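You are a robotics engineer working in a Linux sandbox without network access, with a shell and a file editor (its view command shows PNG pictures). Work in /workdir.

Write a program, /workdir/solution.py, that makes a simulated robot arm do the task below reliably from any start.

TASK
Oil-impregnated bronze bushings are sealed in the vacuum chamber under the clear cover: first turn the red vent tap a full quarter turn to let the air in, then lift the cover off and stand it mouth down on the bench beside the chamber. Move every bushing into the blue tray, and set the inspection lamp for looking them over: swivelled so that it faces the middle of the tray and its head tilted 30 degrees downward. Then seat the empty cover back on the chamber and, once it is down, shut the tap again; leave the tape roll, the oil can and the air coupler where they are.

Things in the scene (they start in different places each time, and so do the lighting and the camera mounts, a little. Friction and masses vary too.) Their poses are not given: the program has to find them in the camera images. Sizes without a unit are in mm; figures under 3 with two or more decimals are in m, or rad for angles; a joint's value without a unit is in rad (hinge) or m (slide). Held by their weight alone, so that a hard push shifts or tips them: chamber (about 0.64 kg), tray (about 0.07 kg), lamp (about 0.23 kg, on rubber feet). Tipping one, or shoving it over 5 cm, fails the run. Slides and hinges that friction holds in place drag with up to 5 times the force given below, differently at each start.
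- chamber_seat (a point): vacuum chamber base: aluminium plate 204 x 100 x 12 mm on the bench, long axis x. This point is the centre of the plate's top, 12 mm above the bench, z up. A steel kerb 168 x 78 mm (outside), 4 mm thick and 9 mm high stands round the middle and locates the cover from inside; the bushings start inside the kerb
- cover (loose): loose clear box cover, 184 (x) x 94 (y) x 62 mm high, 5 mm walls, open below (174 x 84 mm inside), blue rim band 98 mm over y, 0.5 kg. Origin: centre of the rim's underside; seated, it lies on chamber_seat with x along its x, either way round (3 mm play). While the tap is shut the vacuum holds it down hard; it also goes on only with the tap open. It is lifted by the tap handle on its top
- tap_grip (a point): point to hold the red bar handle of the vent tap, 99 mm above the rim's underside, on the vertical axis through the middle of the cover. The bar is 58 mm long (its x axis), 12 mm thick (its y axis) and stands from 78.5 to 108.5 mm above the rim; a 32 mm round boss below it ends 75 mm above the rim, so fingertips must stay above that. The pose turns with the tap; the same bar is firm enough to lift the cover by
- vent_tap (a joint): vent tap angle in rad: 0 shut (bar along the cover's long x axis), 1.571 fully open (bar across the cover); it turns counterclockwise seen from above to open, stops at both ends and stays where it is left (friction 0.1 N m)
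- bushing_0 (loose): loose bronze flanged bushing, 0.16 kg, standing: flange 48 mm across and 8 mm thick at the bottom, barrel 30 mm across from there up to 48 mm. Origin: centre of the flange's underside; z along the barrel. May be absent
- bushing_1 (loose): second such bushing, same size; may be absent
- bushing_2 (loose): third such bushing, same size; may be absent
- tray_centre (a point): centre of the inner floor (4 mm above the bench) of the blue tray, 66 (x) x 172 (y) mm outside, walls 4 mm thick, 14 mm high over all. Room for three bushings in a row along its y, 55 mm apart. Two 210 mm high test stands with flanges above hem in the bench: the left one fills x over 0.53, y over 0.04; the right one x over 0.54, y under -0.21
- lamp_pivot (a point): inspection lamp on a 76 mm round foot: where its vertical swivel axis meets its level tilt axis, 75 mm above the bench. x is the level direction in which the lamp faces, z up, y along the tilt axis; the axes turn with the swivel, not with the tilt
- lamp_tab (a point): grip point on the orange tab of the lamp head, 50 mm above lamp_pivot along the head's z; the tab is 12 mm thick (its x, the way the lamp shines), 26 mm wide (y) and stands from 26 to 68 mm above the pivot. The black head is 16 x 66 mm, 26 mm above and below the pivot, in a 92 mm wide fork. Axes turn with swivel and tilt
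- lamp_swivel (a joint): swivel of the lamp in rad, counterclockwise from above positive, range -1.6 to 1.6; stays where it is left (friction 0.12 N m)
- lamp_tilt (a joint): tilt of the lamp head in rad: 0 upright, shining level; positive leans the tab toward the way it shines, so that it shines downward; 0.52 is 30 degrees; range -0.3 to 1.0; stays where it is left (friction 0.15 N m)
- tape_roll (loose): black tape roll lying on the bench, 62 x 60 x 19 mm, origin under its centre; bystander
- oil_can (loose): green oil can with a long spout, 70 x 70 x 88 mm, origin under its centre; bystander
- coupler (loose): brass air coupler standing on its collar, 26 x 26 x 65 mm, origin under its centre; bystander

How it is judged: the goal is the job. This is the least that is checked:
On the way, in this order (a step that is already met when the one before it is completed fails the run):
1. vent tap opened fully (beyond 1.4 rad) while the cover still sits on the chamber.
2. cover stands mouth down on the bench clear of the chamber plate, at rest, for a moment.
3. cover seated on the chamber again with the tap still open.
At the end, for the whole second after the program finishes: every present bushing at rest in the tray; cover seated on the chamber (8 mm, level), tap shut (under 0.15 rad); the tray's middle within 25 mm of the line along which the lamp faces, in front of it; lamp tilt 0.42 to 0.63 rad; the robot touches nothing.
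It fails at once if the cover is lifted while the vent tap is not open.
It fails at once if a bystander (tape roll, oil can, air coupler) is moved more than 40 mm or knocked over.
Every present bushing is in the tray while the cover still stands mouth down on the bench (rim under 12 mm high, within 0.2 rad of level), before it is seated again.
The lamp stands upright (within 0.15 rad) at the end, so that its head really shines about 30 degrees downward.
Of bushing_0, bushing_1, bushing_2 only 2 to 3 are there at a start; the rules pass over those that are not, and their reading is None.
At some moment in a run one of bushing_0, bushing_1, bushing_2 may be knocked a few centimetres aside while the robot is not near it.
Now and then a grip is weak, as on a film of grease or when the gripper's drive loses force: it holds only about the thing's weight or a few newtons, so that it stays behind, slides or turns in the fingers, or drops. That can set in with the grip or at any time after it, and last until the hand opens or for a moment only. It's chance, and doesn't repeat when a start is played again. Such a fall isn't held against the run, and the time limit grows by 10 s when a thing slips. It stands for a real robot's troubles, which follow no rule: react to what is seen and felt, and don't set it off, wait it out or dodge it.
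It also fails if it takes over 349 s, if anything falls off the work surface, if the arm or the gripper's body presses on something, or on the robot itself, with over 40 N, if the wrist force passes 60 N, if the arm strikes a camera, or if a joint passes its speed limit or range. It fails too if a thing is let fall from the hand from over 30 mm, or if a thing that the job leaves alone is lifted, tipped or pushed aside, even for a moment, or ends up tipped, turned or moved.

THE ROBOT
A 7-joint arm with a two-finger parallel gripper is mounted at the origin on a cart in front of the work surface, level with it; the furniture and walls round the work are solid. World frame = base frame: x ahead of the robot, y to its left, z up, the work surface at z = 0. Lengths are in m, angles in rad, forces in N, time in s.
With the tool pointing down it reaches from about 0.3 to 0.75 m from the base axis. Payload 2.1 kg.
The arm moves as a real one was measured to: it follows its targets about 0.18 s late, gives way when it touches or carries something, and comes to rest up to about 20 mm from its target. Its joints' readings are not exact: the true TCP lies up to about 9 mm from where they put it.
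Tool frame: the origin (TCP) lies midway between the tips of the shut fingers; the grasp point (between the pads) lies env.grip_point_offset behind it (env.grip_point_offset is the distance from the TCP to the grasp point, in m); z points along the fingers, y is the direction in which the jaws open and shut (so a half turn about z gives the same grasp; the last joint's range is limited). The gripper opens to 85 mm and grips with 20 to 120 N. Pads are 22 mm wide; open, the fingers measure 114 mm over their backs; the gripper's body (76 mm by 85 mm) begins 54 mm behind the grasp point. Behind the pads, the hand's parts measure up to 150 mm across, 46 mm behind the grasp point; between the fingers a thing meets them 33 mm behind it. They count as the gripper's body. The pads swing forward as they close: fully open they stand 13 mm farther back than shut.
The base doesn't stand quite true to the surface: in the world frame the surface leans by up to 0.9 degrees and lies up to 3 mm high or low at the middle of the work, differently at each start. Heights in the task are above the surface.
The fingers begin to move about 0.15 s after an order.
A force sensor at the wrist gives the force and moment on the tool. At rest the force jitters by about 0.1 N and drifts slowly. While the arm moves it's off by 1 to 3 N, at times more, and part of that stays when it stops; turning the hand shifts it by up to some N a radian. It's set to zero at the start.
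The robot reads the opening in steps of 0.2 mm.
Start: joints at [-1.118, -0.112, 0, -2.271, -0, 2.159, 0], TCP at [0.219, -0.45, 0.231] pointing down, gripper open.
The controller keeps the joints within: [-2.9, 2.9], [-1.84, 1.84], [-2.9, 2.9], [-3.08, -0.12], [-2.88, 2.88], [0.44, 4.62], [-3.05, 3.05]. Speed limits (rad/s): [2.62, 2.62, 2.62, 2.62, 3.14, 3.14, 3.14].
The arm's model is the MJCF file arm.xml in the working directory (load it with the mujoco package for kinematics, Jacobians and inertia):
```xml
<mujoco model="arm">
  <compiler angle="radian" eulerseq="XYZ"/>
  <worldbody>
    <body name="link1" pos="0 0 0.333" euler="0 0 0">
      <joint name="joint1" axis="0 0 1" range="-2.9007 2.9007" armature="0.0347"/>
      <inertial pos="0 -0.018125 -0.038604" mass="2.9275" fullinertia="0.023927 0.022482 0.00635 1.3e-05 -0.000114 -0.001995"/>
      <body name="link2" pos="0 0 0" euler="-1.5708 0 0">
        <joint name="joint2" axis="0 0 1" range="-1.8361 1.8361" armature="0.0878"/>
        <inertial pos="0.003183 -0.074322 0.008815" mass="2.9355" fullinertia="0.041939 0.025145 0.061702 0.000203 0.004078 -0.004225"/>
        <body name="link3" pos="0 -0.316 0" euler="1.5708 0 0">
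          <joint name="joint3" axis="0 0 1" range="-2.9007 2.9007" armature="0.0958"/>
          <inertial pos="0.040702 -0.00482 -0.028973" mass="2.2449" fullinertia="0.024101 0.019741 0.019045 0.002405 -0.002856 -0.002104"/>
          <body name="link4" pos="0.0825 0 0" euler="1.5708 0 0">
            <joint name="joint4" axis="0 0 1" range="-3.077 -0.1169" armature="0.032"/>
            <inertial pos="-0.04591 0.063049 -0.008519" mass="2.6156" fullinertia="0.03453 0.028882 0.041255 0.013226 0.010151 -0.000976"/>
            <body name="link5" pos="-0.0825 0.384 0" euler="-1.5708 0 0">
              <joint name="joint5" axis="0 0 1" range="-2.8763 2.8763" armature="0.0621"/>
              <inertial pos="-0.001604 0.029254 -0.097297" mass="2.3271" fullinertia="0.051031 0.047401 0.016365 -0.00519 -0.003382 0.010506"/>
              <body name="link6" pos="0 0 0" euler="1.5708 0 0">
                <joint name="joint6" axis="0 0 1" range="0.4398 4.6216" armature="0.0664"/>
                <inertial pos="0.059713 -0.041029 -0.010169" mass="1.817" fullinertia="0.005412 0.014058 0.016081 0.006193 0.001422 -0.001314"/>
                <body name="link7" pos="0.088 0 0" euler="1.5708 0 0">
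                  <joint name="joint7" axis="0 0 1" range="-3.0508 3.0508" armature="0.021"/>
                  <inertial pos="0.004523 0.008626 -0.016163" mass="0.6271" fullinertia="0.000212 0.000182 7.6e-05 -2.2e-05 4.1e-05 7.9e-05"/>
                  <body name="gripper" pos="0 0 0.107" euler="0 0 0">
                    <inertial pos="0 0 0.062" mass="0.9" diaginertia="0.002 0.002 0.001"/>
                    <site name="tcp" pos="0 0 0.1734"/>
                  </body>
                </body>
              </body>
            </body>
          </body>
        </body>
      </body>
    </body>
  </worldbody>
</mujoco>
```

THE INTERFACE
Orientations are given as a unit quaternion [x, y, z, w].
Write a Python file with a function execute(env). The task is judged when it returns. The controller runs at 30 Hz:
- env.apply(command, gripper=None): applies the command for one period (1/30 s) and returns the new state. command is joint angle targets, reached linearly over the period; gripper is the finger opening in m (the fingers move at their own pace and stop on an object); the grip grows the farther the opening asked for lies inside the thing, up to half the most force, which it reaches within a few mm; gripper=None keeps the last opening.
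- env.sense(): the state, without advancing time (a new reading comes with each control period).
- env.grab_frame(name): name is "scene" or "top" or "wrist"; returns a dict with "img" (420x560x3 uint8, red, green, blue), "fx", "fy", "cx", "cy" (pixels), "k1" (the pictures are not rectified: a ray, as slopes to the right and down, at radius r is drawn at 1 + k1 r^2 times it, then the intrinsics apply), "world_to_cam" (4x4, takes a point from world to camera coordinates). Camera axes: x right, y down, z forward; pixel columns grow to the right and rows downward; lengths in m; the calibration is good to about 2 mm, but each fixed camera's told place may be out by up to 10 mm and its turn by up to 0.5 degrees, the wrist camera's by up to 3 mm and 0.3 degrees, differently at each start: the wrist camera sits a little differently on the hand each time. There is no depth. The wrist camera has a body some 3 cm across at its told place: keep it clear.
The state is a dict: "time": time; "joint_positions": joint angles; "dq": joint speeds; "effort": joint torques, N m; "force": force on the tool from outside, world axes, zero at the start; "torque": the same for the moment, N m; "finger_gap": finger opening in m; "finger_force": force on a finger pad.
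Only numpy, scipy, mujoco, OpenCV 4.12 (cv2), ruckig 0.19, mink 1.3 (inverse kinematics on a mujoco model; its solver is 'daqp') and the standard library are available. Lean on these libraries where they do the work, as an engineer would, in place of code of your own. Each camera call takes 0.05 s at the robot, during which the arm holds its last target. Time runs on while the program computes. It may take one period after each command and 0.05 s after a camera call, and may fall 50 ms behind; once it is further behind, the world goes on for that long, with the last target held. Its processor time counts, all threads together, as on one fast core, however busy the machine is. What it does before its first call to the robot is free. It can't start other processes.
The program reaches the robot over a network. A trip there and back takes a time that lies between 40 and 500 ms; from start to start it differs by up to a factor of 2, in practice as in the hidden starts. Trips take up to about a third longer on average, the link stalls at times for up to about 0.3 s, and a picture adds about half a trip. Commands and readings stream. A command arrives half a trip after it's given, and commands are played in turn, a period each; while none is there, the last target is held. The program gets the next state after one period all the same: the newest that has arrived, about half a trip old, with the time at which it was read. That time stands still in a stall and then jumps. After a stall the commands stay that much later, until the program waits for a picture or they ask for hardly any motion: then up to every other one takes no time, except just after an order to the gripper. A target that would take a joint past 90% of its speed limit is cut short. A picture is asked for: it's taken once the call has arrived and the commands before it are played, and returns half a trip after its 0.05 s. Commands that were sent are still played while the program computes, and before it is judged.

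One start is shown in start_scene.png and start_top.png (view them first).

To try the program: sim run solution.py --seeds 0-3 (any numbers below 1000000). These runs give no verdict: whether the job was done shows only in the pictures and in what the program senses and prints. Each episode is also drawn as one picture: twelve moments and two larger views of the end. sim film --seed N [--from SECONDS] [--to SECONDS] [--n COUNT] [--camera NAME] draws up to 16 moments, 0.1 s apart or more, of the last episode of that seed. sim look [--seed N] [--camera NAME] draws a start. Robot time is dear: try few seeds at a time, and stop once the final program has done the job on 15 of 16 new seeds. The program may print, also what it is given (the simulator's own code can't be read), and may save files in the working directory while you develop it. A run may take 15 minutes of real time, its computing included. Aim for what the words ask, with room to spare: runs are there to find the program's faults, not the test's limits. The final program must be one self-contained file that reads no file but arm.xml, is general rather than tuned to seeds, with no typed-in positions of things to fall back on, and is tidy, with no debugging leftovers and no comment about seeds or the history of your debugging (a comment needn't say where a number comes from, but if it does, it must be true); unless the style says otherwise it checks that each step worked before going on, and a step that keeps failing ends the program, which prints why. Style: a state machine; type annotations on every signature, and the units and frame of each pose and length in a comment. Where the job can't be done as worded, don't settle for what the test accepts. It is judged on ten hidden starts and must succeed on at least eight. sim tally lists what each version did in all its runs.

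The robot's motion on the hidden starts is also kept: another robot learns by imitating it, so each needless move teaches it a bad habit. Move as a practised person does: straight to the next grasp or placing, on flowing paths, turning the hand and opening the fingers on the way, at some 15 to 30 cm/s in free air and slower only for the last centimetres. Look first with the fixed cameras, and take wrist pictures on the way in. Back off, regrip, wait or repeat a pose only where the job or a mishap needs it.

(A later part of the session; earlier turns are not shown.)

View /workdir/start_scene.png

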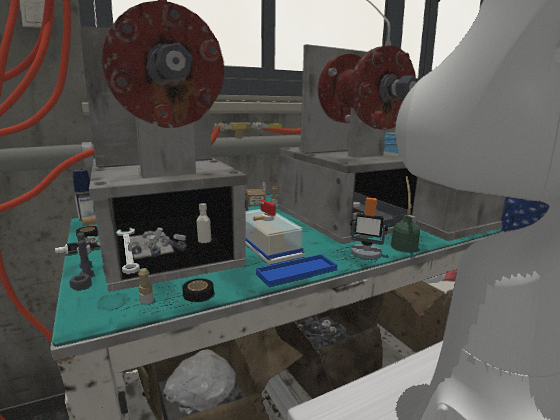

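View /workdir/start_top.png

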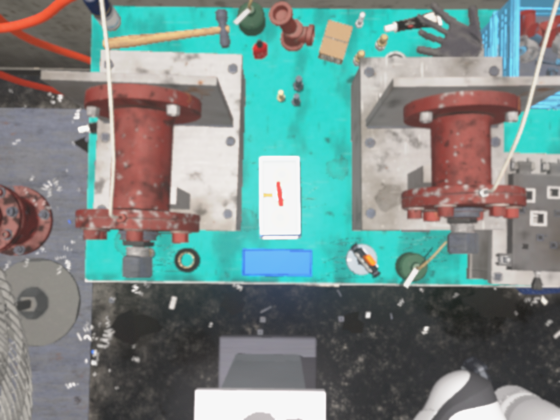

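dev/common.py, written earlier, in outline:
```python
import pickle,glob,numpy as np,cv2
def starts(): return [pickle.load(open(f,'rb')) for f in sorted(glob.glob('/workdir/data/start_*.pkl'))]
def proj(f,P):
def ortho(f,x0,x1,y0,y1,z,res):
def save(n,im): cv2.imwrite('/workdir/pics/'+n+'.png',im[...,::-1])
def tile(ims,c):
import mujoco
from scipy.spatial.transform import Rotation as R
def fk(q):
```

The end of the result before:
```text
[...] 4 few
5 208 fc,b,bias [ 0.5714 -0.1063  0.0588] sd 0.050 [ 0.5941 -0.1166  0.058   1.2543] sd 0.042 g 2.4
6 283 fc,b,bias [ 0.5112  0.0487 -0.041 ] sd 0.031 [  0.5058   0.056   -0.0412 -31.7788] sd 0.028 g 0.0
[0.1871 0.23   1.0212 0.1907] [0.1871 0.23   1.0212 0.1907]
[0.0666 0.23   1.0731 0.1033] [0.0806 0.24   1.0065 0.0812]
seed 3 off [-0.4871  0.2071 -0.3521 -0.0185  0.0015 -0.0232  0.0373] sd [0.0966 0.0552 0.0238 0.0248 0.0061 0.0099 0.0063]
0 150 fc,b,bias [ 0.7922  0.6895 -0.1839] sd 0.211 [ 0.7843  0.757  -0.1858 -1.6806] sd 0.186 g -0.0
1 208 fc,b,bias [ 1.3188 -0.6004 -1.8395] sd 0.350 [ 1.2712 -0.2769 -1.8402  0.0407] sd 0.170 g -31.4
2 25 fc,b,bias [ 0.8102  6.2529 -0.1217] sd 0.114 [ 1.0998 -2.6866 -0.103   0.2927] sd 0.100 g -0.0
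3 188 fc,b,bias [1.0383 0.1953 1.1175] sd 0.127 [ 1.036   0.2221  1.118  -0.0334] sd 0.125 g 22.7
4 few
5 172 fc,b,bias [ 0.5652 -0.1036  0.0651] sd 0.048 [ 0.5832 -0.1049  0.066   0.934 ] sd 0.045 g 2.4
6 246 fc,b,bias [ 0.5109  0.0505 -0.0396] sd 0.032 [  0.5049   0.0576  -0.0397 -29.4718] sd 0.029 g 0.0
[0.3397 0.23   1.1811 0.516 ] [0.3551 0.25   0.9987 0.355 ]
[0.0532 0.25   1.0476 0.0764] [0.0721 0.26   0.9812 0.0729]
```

```bash
cd /workdir; cat > dev/v6.py <<'E'
from common import *
fs=sorted(glob.glob('/workdir/data/sysid*'))
P=[[p for p in pickle.load(open(f,'rb'))[1] if p['name']=='wrist'] for f in fs]
z=lambda im,x,y,w,h,k: cv2.resize(im[y:y+h,x:x+w],None,fx=k,fy=k,interpolation=cv2.INTER_CUBIC)
save('a',tile([P[k][i]['img'] for k in (1,2,3) for i in (2,6,7)],3))
save('b',tile([z(P[0][6]['img'],220,70,220,200,4),z(P[0][7]['img'],170,130,220,200,4),z(P[0][11]['img'],200,150,220,200,4),z(P[2][10]['img'],200,130,220,200,4)],2))
E
cd dev; python v6.py
```

View /workdir/pics/a.png

View /workdir/pics/b.png

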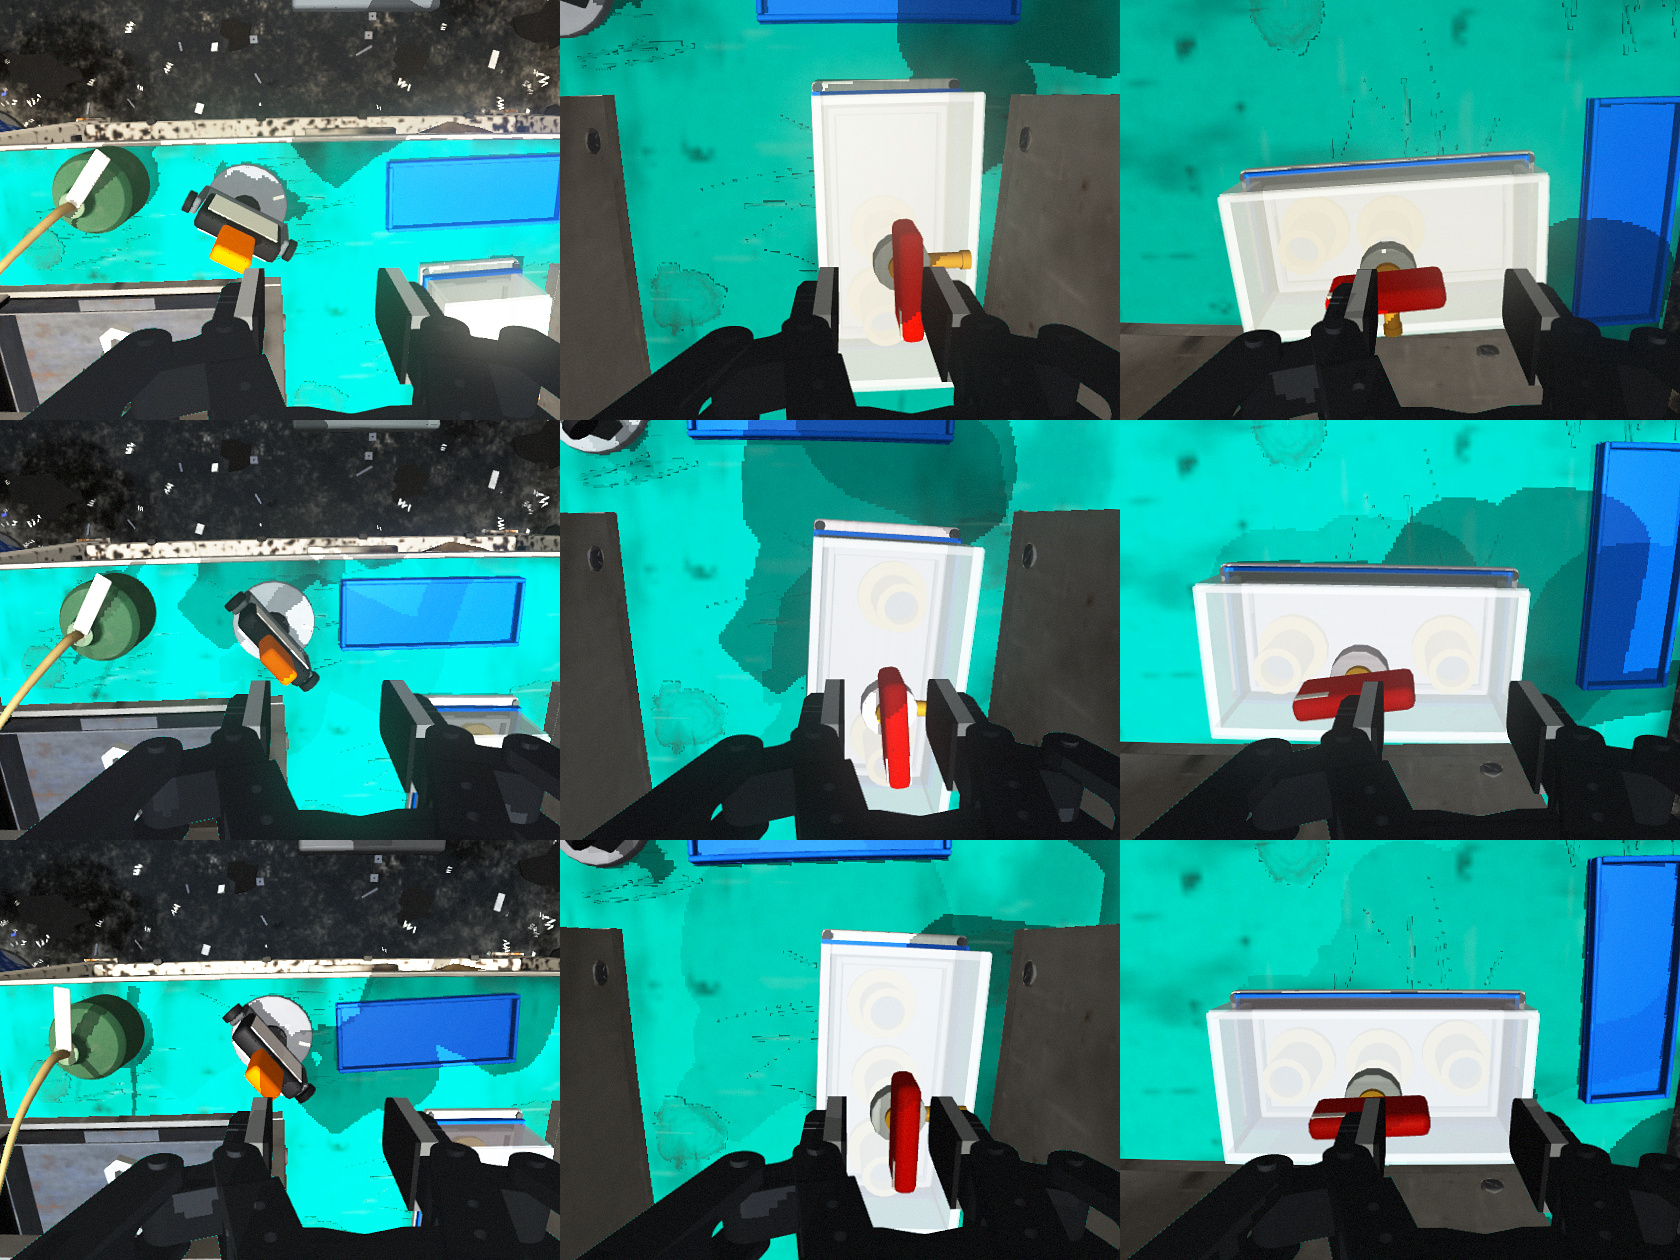

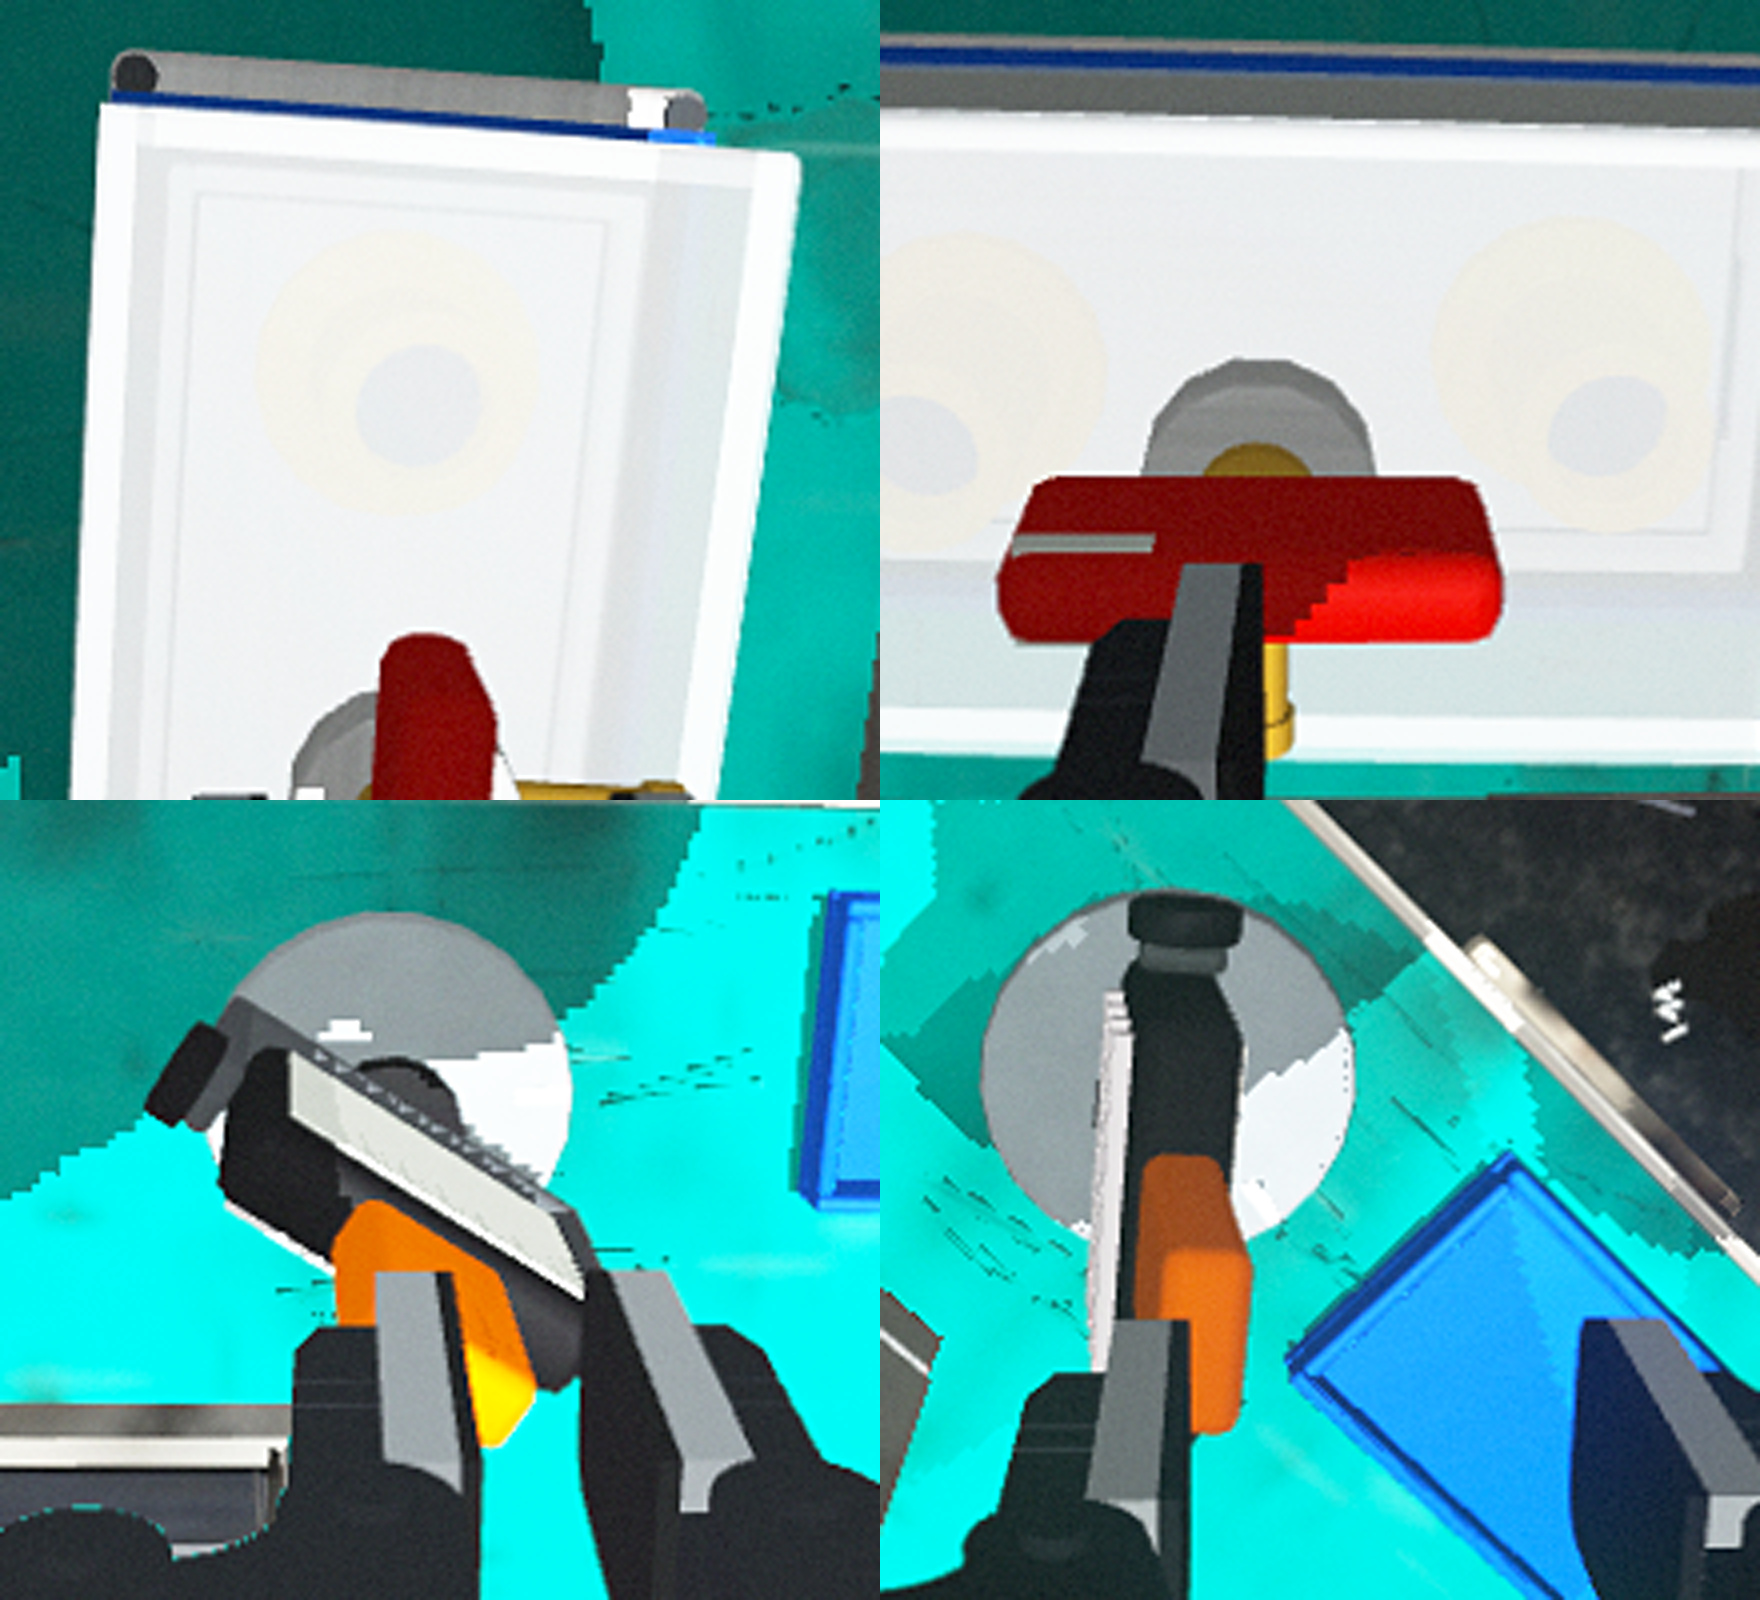

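```bash
cd /workdir; cat > dev/v7.py <<'E'
from common import *
def teal(im):
    r,g,b=[im[...,i].astype(float) for i in range(3)]; return (g-r>0.35*g)&(b<1.1*g)
for s in starts():
    f=s['top']; res=.0005
    im=ortho(f,.5,.75,-.12,.03,.115,res).astype(int); red=(im[...,0]-im[...,1]>90)&(im[...,0]-im[...,2]>90)
    i,j=np.nonzero(red); x=.75-i.mean()*res; y=.03-j.mean()*res
    im=ortho(f,.75,.79,-.3,.15,0,res); t=teal(im).mean(0)>.5; j=np.nonzero(t)[0]
    im=ortho(f,.57,.62,-.3,.15,.21,res); t=teal(im).mean(0)>.5; j2=np.nonzero(t)[0]
    print('bar %.3f %.3f'%(x,y),'z0 L %.3f R %.3f'%(.15-j[0]*res,.15-j[-1]*res),'top L %.3f'%(.15-j2[0]*res),'clear %.3f'%(.15-j2[0]*res-y))
fs=sorted(glob.glob('/workdir/data/sysid*'))
P=[[p for p in pickle.load(open(f,'rb'))[1] if p['name']=='wrist'] for f in fs]
ims=[]
for k in range(4):
    im=ortho(P[k][5],.45,.75,-.25,.1,0,.0007).copy()
    for y in np.arange(-.25,.1,.05): cv2.line(im,(int((.1-y)/.0007),0),(int((.1-y)/.0007),500),(255,255,0),1)
    ims.append(im)
save('a',tile(ims,2))
P=[[p for p in pickle.load(open(f,'rb'))[1] if p['name']=='scene'] for f in fs]
save('b',cv2.resize(P[0][1]['img'][100:320,150:450],None,fx=4,fy=4,interpolation=cv2.INTER_CUBIC))
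E
cd dev; python v7.py
```

View /workdir/pics/a.png

View /workdir/pics/b.png

```text
bar 0.629 -0.019 z0 L 0.063 R -0.207 top L 0.048 clear 0.067
bar 0.645 -0.046 z0 L 0.051 R -0.221 top L 0.039 clear 0.085
bar 0.632 -0.043 z0 L 0.055 R -0.218 top L 0.039 clear 0.083
bar 0.616 -0.054 z0 L 0.043 R -0.230 top L 0.028 clear 0.082
bar 0.644 -0.035 z0 L 0.051 R -0.222 top L 0.035 clear 0.070
bar 0.645 -0.037 z0 L 0.054 R -0.218 top L 0.043 clear 0.080
bar 0.637 -0.047 z0 L 0.049 R -0.224 top L 0.033 clear 0.080
bar 0.641 -0.033 z0 L 0.052 R -0.221 top L 0.038 clear 0.072
bar 0.627 -0.035 z0 L 0.046 R -0.227 top L 0.035 clear 0.070
bar 0.661 -0.040 z0 L 0.055 R -0.217 top L 0.043 clear 0.083
bar 0.606 -0.040 z0 L 0.050 R -0.220 top L 0.038 clear 0.078
bar 0.653 -0.042 z0 L 0.054 R -0.215 top L 0.040 clear 0.082
bar 0.657 -0.028 z0 L 0.056 R -0.215 top L 0.039 clear 0.068
bar 0.623 -0.023 z0 L 0.058 R -0.214 top L 0.046 clear 0.069
bar 0.644 -0.032 z0 L 0.061 R -0.210 top L 0.046 clear 0.078
bar 0.640 -0.030 z0 L 0.057 R -0.215 top L 0.038 clear 0.069
```

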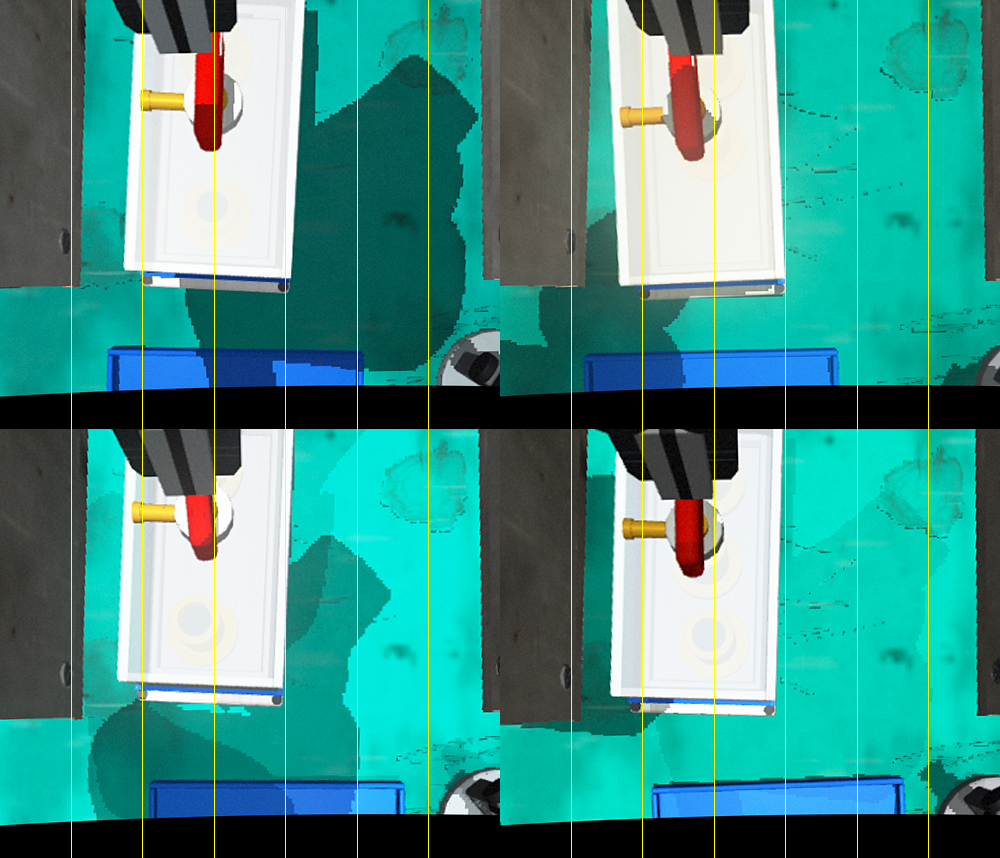

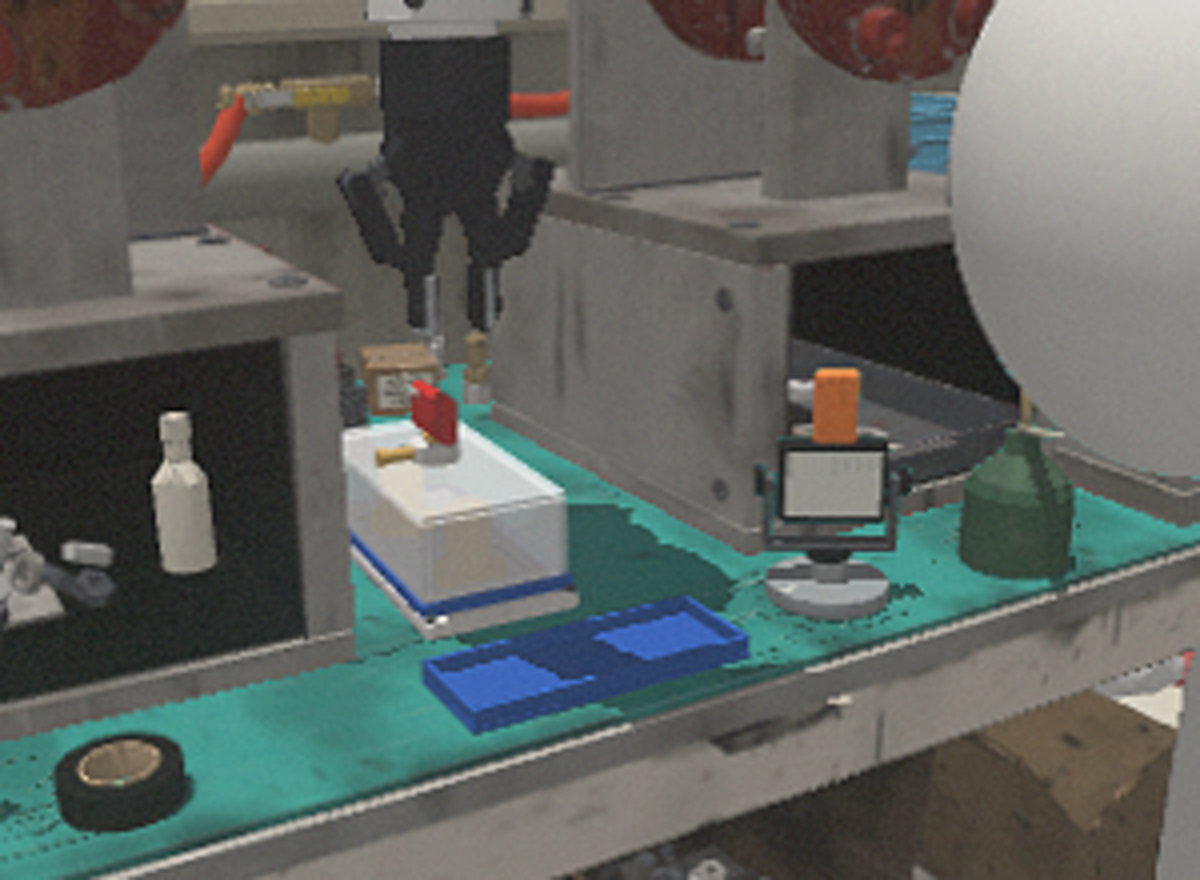

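```bash
cd /workdir; cat > dev/vis.py <<'E'
from __future__ import annotations
from typing import Any, Callable
import cv2, numpy as np
from scipy.optimize import least_squares
Array=np.ndarray
def rotation(yaw,pitch=0.,roll=0.):
    cy,sy,cp,sp,cr,sr=np.cos(yaw),np.sin(yaw),np.cos(pitch),np.sin(pitch),np.cos(roll),np.sin(roll)
    return np.array([[cy*cp,cy*sp*sr-sy*cr,cy*sp*cr+sy*sr],[sy*cp,sy*sp*sr+cy*cr,sy*sp*cr-cy*sr],[-sp,cp*sr,cp*cr]])
def box(lx,ly,z0,z1,r=0.):
    c=np.array([[x,y,z] for x in(-lx/2,lx/2) for y in(-ly/2,ly/2) for z in(z0,z1)])
    if not r: return c
    inw=np.sign(c.mean(0)-c)*r
    dirs=np.array([[1,0,0],[0,1,0],[0,0,1],[1,1,0],[1,0,1],[0,1,1],[1,1,1.]]); dirs/=np.linalg.norm(dirs,axis=1)[:,None]
    return np.vstack([c+inw*(1-d) for d in dirs])
def disc(r,z0,z1,n=28):
    a=np.linspace(0,2*np.pi,n,endpoint=False)
    return np.vstack([np.c_[r*np.cos(a),r*np.sin(a),np.full(n,z)] for z in(z0,z1)])
def placed(solids,p):
    Rm=rotation(*p[3:]); return [s@Rm.T+p[:3] for s in solids]
CAM=np.eye(4)
from scipy.spatial.transform import Rotation
CAM[:3,:3]=Rotation.from_rotvec([-0.2121,0.2125,-1.5608]).as_matrix(); CAM[:3,3]=[-0.0668,0.0149,-0.1431]
class View:
    def __init__(s,f,gap=None):
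        s.f=f; s.img=f['img']; s.T=f['world_to_cam']; s.foc=np.array([f['fx'],f['fy']]); s.c=np.array([f['cx'],f['cy']]); s.k1=f['k1']
        s.eye=-s.T[:3,:3].T@s.T[:3,3]
        h,sat,v=cv2.split(cv2.cvtColor(s.img,cv2.COLOR_RGB2HSV))
        s.bench=(h>72)&(h<96)&(sat>110)&(v>35)
        s.blue=(h>=96)&(h<125)&(sat>110)&(v>50)
        s.red=((h<6)|(h>170))&(sat>130)&(v>50)
        s.orange=(h>=6)&(h<34)&(sat>150)&(v>70)
        s.bronze=(h>=6)&(h<36)&(sat>70)&(v>45)
        s.hidden=np.zeros(h.shape,np.uint8)
        if gap is not None:
            s.tool=np.linalg.inv(s.T)@np.linalg.inv(CAM)
            back=.013*(gap/.085)**2
            for sg in(-1,1):
                for part in ([(gap/2-.003,-back+.004,.014),(gap/2+.011,-back+.004,.014),(gap/2-.003,-.05,.014),(gap/2+.011,-.05,.014)],
                             [(gap/2-.003,-back-.012,.017),(gap/2+.019,-back-.012,.017),(gap/2+.034,-back-.04,.022),(.078,-.085,.022),(0,-.085,.022),(gap/2-.003,-.06,.022)],[(0,-.07,.038),(.06,-.07,.038),(.06,-.085,.038),(0,-.085,.038)]):
                    P=np.array([[x*w,sg*y,z] for y,z,w in part for x in(-1,1)])@s.tool[:3,:3].T+s.tool[:3,3]
                    cv2.fillConvexPoly(s.hidden,cv2.convexHull(s.pixels(P).astype(np.int32)),1)
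        s.hidden=s.hidden>0
    def ideal(s,P):
        c=P@s.T[:3,:3].T+s.T[:3,3]; return c[...,:2]/c[...,2:]*s.foc
    def pixels(s,P):
        r=s.ideal(P)/s.foc; return r*(1+s.k1*np.minimum((r*r).sum(-1,keepdims=True),2))*s.foc+s.c
    def undistort(s,uv):
        d=(uv-s.c)/s.foc; r=d
        for _ in range(5): r=d/(1+s.k1*(r*r).sum(-1,keepdims=True))
        return r*s.foc
    def on_plane(s,uv,z):
        r=s.undistort(uv)/s.foc; d=np.c_[r,np.ones(len(r))]@s.T[:3,:3]
        return s.eye+d*((z-s.eye[2])/d[:,2:])
    def outline(s,inside,outside=None):
        k=np.ones((3,3),np.uint8)
        m=cv2.morphologyEx(inside.astype(np.uint8),cv2.MORPH_OPEN,k); m=cv2.morphologyEx(m,cv2.MORPH_CLOSE,k)
        soft=cv2.GaussianBlur(m.astype(np.float32),(7,7),1.5)
        cs,_=cv2.findContours(m,cv2.RETR_LIST,cv2.CHAIN_APPROX_NONE)
        cs=[c[:,0] for c in cs if len(c)>30]
        if not cs: return np.zeros((0,4))
        p=np.vstack(cs)[::2]; H,W=m.shape
        p=p[(p[:,0]>3)&(p[:,0]<W-4)&(p[:,1]>3)&(p[:,1]<H-4)]; u,v=p.T
        n=np.c_[soft[v,u-1]-soft[v,u+1],soft[v-1,u]-soft[v+1,u]].astype(float); n/=np.linalg.norm(n,axis=1,keepdims=True)+1e-9
        ok=~s.hidden[v,u]
        if outside is not None:
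            o=np.rint(p+2.5*n).astype(int); ok&=outside[o[:,1],o[:,0]]
        p=p+.5*n*np.abs(n).max(1,keepdims=True)
        return np.c_[s.undistort(p),n][ok]
    def distance(s,edge,solids):
        best=np.full(len(edge),np.inf); nor=np.zeros((len(edge),2)); rows=np.arange(len(edge))
        for sol in solids:
            p=s.ideal(sol); p=p[cv2.convexHull(p.astype(np.float32),returnPoints=False)[:,0]]
            t=np.concatenate([p[1:],p[:1]])-p; n=t[:,::-1]*[1,-1]/(np.hypot(*t.T)[:,None]+1e-12)
            d=edge[:,:2]@n.T-(p*n).sum(1); j=d.argmax(1); d=d[rows,j]; c=d<best; best[c]=d[c]; nor[c]=n[j[c]]
        return best,nor
def fit(terms,guess,spread,gates=(20,6,2.5)):
    """terms: (view, edge, model)"""
    guess=np.array(guess,float); spread=np.array(spread,float); x=np.zeros(len(guess))
    for gate in gates:
        used=[]
        for v,e,mod in terms:
            d,n=v.distance(e,mod(guess+x*spread)); e=e[(np.abs(d)<gate)&((n*e[:,2:]).sum(1)>.8)]
            used.append((v,e[::1+len(e)//250],mod))
        def res(x):
            r=np.concatenate([v.distance(e,mod(guess+x*spread))[0] for v,e,mod in used]); c=gate/3
            return np.r_[np.sign(r)*c*np.sqrt(np.log1p((r/c)**2)),x]
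        x=least_squares(res,x,method='lm',max_nfev=5*(len(x)+1),xtol=1e-3,ftol=1e-3,diff_step=None).x
    p=guess+x*spread
    ds=[v.distance(e,mod(p))[0] for v,e,mod in terms]
    return p,[int((np.abs(d)<1.5).sum()) for d in ds],np.concatenate([d[np.abs(d)<2.5] for d in ds]).std()
def draw(v,solids,im=None,edge=None,k=2,col=(255,0,255)):
    if im is None:
        im=v.img.copy(); c,_=cv2.findContours(v.hidden.astype(np.uint8),cv2.RETR_LIST,cv2.CHAIN_APPROX_NONE); cv2.drawContours(im,c,-1,(255,255,0),1); im=cv2.resize(im,None,fx=k,fy=k,interpolation=cv2.INTER_CUBIC)
    for s in solids:
        p=v.ideal(s); h=cv2.convexHull(p.astype(np.float32),returnPoints=False)[:,0]; s=s[np.r_[h,h[0]]]
        s=np.vstack([np.linspace(a,b,6) for a,b in zip(s[:-1],s[1:])])
        cv2.polylines(im,[(((v.pixels(s)+.5)*k-.5)*16).astype(np.int32)],True,col,1,cv2.LINE_AA,4)
    return im
BAR=[box(.058,.012,.0785,.1085,.004)]
COVER=[box(.184,.094,0,.062),box(.184,.098,0,.010)]
PLATE=[box(.204,.100,-.012,0,.002)]
TRAY=[box(.066,.172,0,.014)]
E
cat > dev/v8.py <<'E'
from common import *
from vis import *
import time
ims=[]
for k,f in enumerate(sorted(glob.glob('/workdir/data/sysid*'))):
    P=[p for p in pickle.load(open(f,'rb'))[1] if p['name']=='wrist']
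    for i in (5,6,7,8):
        t=time.time()
        v=View(P[i],P[i]['s']['finger_gap']); uv=np.argwhere(v.red&~v.hidden)[:,::-1]; c=np.median(v.on_plane(uv.astype(float),.11),0)
        e=v.outline(~v.bench)
        p,n,sd=fit([(v,e,lambda p:placed(COVER+PLATE,p))],[c[0],c[1],.012,0],[.02,.02,.01,.1],(30,10,3))
        t=time.time()-t
        p6,n6,sd6=fit([(v,e,lambda p:placed(COVER+PLATE,p))],np.r_[p,0,0],[.02,.02,.01,.1,.03,.03],(3,))
        b,nb,sb=fit([(v,v.outline(v.red),lambda p:placed(BAR,p))],p,[.02,.02,.01,.2],(10,3))
        print(k,i,p,n,'%.2f'%sd,p6,'%.2f'%sd6,'bar',b,nb,'%.2f %.3f'%(sb,t))
        if k==0: ims.append(draw(v,placed(COVER+PLATE,p)+placed(BAR,b)))
    for i in (1,2,3,4,9,11):
        v=View(P[i],P[i]['s']['finger_gap']); uv=np.argwhere(v.blue&~v.hidden)[:,::-1]; w=v.on_plane(uv.astype(float),.01); w=w[(w[:,0]>.4)&(w[:,0]<.51)]; c=np.median(w,0)
        p,n,sd=fit([(v,v.outline(v.blue,v.bench),lambda p:placed(TRAY,p))],[c[0],c[1],0,0],[.02,.02,.01,.1],(30,10,3)); print(k,i,'tray',p,n,'%.2f'%sd)
save('a',tile(ims,2))
E
cd dev; python v8.py
```

View /workdir/pics/a.png

```text
0 5 [ 0.6494 -0.0558  0.0156 -0.0486] [230] 0.42 [ 0.6494 -0.0562  0.0164 -0.0504 -0.0158 -0.0074] 0.36 bar [ 0.6504 -0.0547  0.011  -0.0328] [49] 0.30 0.032
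0 6 [ 0.6236 -0.0528  0.0143 -0.0504] [148] 0.44 [ 0.6236 -0.0528  0.0146 -0.0509 -0.0103  0.0001] 0.42 bar [ 0.6236 -0.0525  0.0117  0.0235] [18] 0.80 0.016
0 7 [ 0.6455 -0.0515  0.0156 -0.0452] [264] 0.44 [ 0.6459 -0.0515  0.0154 -0.0467 -0.0159 -0.0048] 0.39 bar [ 0.6448 -0.0504  0.0154 -0.0298] [38] 0.35 0.018
0 8 [ 0.6486 -0.0542  0.0158 -0.0462] [195] 0.42 [ 0.6484 -0.0541  0.0151 -0.0483 -0.0143 -0.0105] 0.32 bar [ 0.6481 -0.0521  0.0131 -0.0302] [59] 0.28 0.016
0 1 tray [ 0.4709 -0.0645 -0.0013 -0.0112] [238] 0.34
0 2 tray [ 0.471  -0.0644 -0.0016 -0.0108] [247] 0.38
0 3 tray [ 0.4732 -0.0628  0.0038 -0.0131] [287] 0.33
0 4 tray [ 0.4732 -0.0627  0.0038 -0.0127] [288] 0.34
0 9 tray [ 0.4713 -0.0885  0.004  -0.0101] [126] 0.27
0 11 tray [ 0.4701 -0.0627 -0.0019 -0.0073] [163] 0.31
1 5 [ 0.6442 -0.044   0.0122  0.0445] [232] 0.50 [ 0.6442 -0.0445  0.0125  0.0439 -0.0016 -0.009 ] 0.48 bar [ 0.6492 -0.0418  0.0016  0.0559] [48] 0.96 0.028
1 6 [ 0.6432 -0.0422  0.0106  0.0477] [215] 0.46 [ 0.6433 -0.043   0.0113  0.0462 -0.0037 -0.013 ] 0.36 bar [ 0.6448 -0.041   0.0097  0.0966] [37] 0.33 0.032
1 7 [  nan   nan 0.012 0.   ] [0] nan [  nan   nan 0.012 0.    0.    0.   ] nan bar [  nan   nan 0.012 0.   ] [0] nan 0.010
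1 8 [ 0.6452 -0.0422  0.013   0.0433] [155] 0.33 [ 0.6451 -0.0422  0.0126  0.0434  0.     -0.0037] 0.33 bar [ 0.6463 -0.0396  0.0089  0.0784] [45] 0.21 0.016
1 1 tray [ 0.4683 -0.0483 -0.0007  0.0321] [201] 0.40
1 2 tray [ 0.4681 -0.0485 -0.0002  0.0324] [201] 0.42
1 3 tray [ 0.4717 -0.047   0.0012  0.0292] [285] 0.32
1 4 tray [ 0.4716 -0.047   0.0015  0.0308] [286] 0.33
1 9 tray [ 0.4729 -0.0781  0.0019  0.0295] [115] 0.34
1 11 tray [ 0.4691 -0.0774 -0.0029  0.0305] [128] 0.54
2 5 [ 0.6598 -0.0507  0.0127 -0.0385] [217] 0.37 [ 0.6598 -0.0513  0.0131 -0.0399 -0.0027 -0.01  ] 0.33 bar [ 0.6621 -0.0488  0.0071  0.109 ] [36] 0.43 0.024
2 6 [ 0.6279 -0.0477  0.0112 -0.0415] [137] 0.37 [ 0.6279 -0.0477  0.0113 -0.0418 -0.0046  0.    ] 0.36 bar [ 0.6278 -0.0489  0.0111 -0.1304] [3] 0.59 0.019
2 7 [ 0.6586 -0.0485  0.012  -0.0382] [241] 0.48 [ 0.6586 -0.0484  0.0116 -0.0383 -0.0005 -0.0196] 0.42 bar [ 0.6587 -0.047   0.0118  0.0728] [11] 0.28 0.033
2 8 [ 0.6597 -0.0507  0.0129 -0.041 ] [181] 0.34 [ 0.6597 -0.0506  0.0119 -0.0415 -0.004  -0.0093] 0.31 bar [ 0.6603 -0.0488  0.0124  0.093 ] [40] 0.28 0.021
2 1 tray [ 0.4687 -0.0923 -0.0024  0.0047] [249] 0.37
2 2 tray [ 0.4686 -0.0924 -0.0022  0.0051] [249] 0.35
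2 3 tray [ 0.4714 -0.0907  0.0017  0.0034] [286] 0.33
2 4 tray [ 0.4714 -0.0908  0.0017  0.0042] [286] 0.33
2 9 tray [ 0.4706 -0.0877  0.002   0.0042] [198] 0.33
2 11 tray [ 0.4676 -0.0908 -0.0016  0.0049] [204] 0.29
3 5 [ 0.6524 -0.0448  0.0103 -0.0241] [224] 0.38 [ 0.6524 -0.0448  0.011  -0.0255 -0.0136  0.0011] 0.35 bar [ 0.6541 -0.0435  0.0033  0.0262] [47] 0.29 0.019
3 6 [ 0.6242 -0.0426  0.0095 -0.0239] [147] 0.40 [ 0.6241 -0.0427  0.0099 -0.0255 -0.0149  0.0001] 0.36 bar [ 0.6241 -0.0417 -0.0055  0.0296] [12] 0.83 0.016
3 7 [  nan   nan 0.012 0.   ] [0] nan [  nan   nan 0.012 0.    0.    0.   ] nan bar [  nan   nan 0.012 0.   ] [0] nan 0.006
3 8 [ 0.652  -0.0455  0.0087 -0.0247] [179] 0.34 [ 0.652  -0.0454  0.0088 -0.0262 -0.0109 -0.0034] 0.31 bar [ 0.6524 -0.0441  0.0065  0.0255] [46] 0.25 0.020
3 1 tray [ 0.4687 -0.0953 -0.0049  0.0422] [248] 0.34
3 2 tray [ 0.4687 -0.0953 -0.0049  0.0416] [247] 0.32
3 3 tray [ 0.471  -0.0933 -0.0026  0.0414] [283] 0.35
3 4 tray [ 0.471  -0.0933 -0.0024  0.0419] [284] 0.35
3 9 tray [ 0.4703 -0.0921 -0.0026  0.0439] [223] 0.29
3 11 tray [ 0.4683 -0.0941 -0.0063  0.0417] [200] 0.31
numpy/_core/fromnumeric.py:3860: RuntimeWarning: Mean of empty slice.
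  return _methods._mean(a, axis=axis, dtype=dtype,
numpy/_core/_methods.py:136: RuntimeWarning: invalid value encountered in divide
  ret = um.true_divide(
numpy/_core/_methods.py:222: RuntimeWarning: Degrees of freedom <= 0 for slice
  ret = _var(a, axis=axis, dtype=dtype, out=out, ddof=ddof,
numpy/_core/_methods.py:180: RuntimeWarning: invalid value encountered in divide
  arrmean = um.true_divide(arrmean, div, out=arrmean,
numpy/_core/_methods.py:214: RuntimeWarning: invalid value encountered in scalar divide
  ret = ret.dtype.type(ret / rcount)
```

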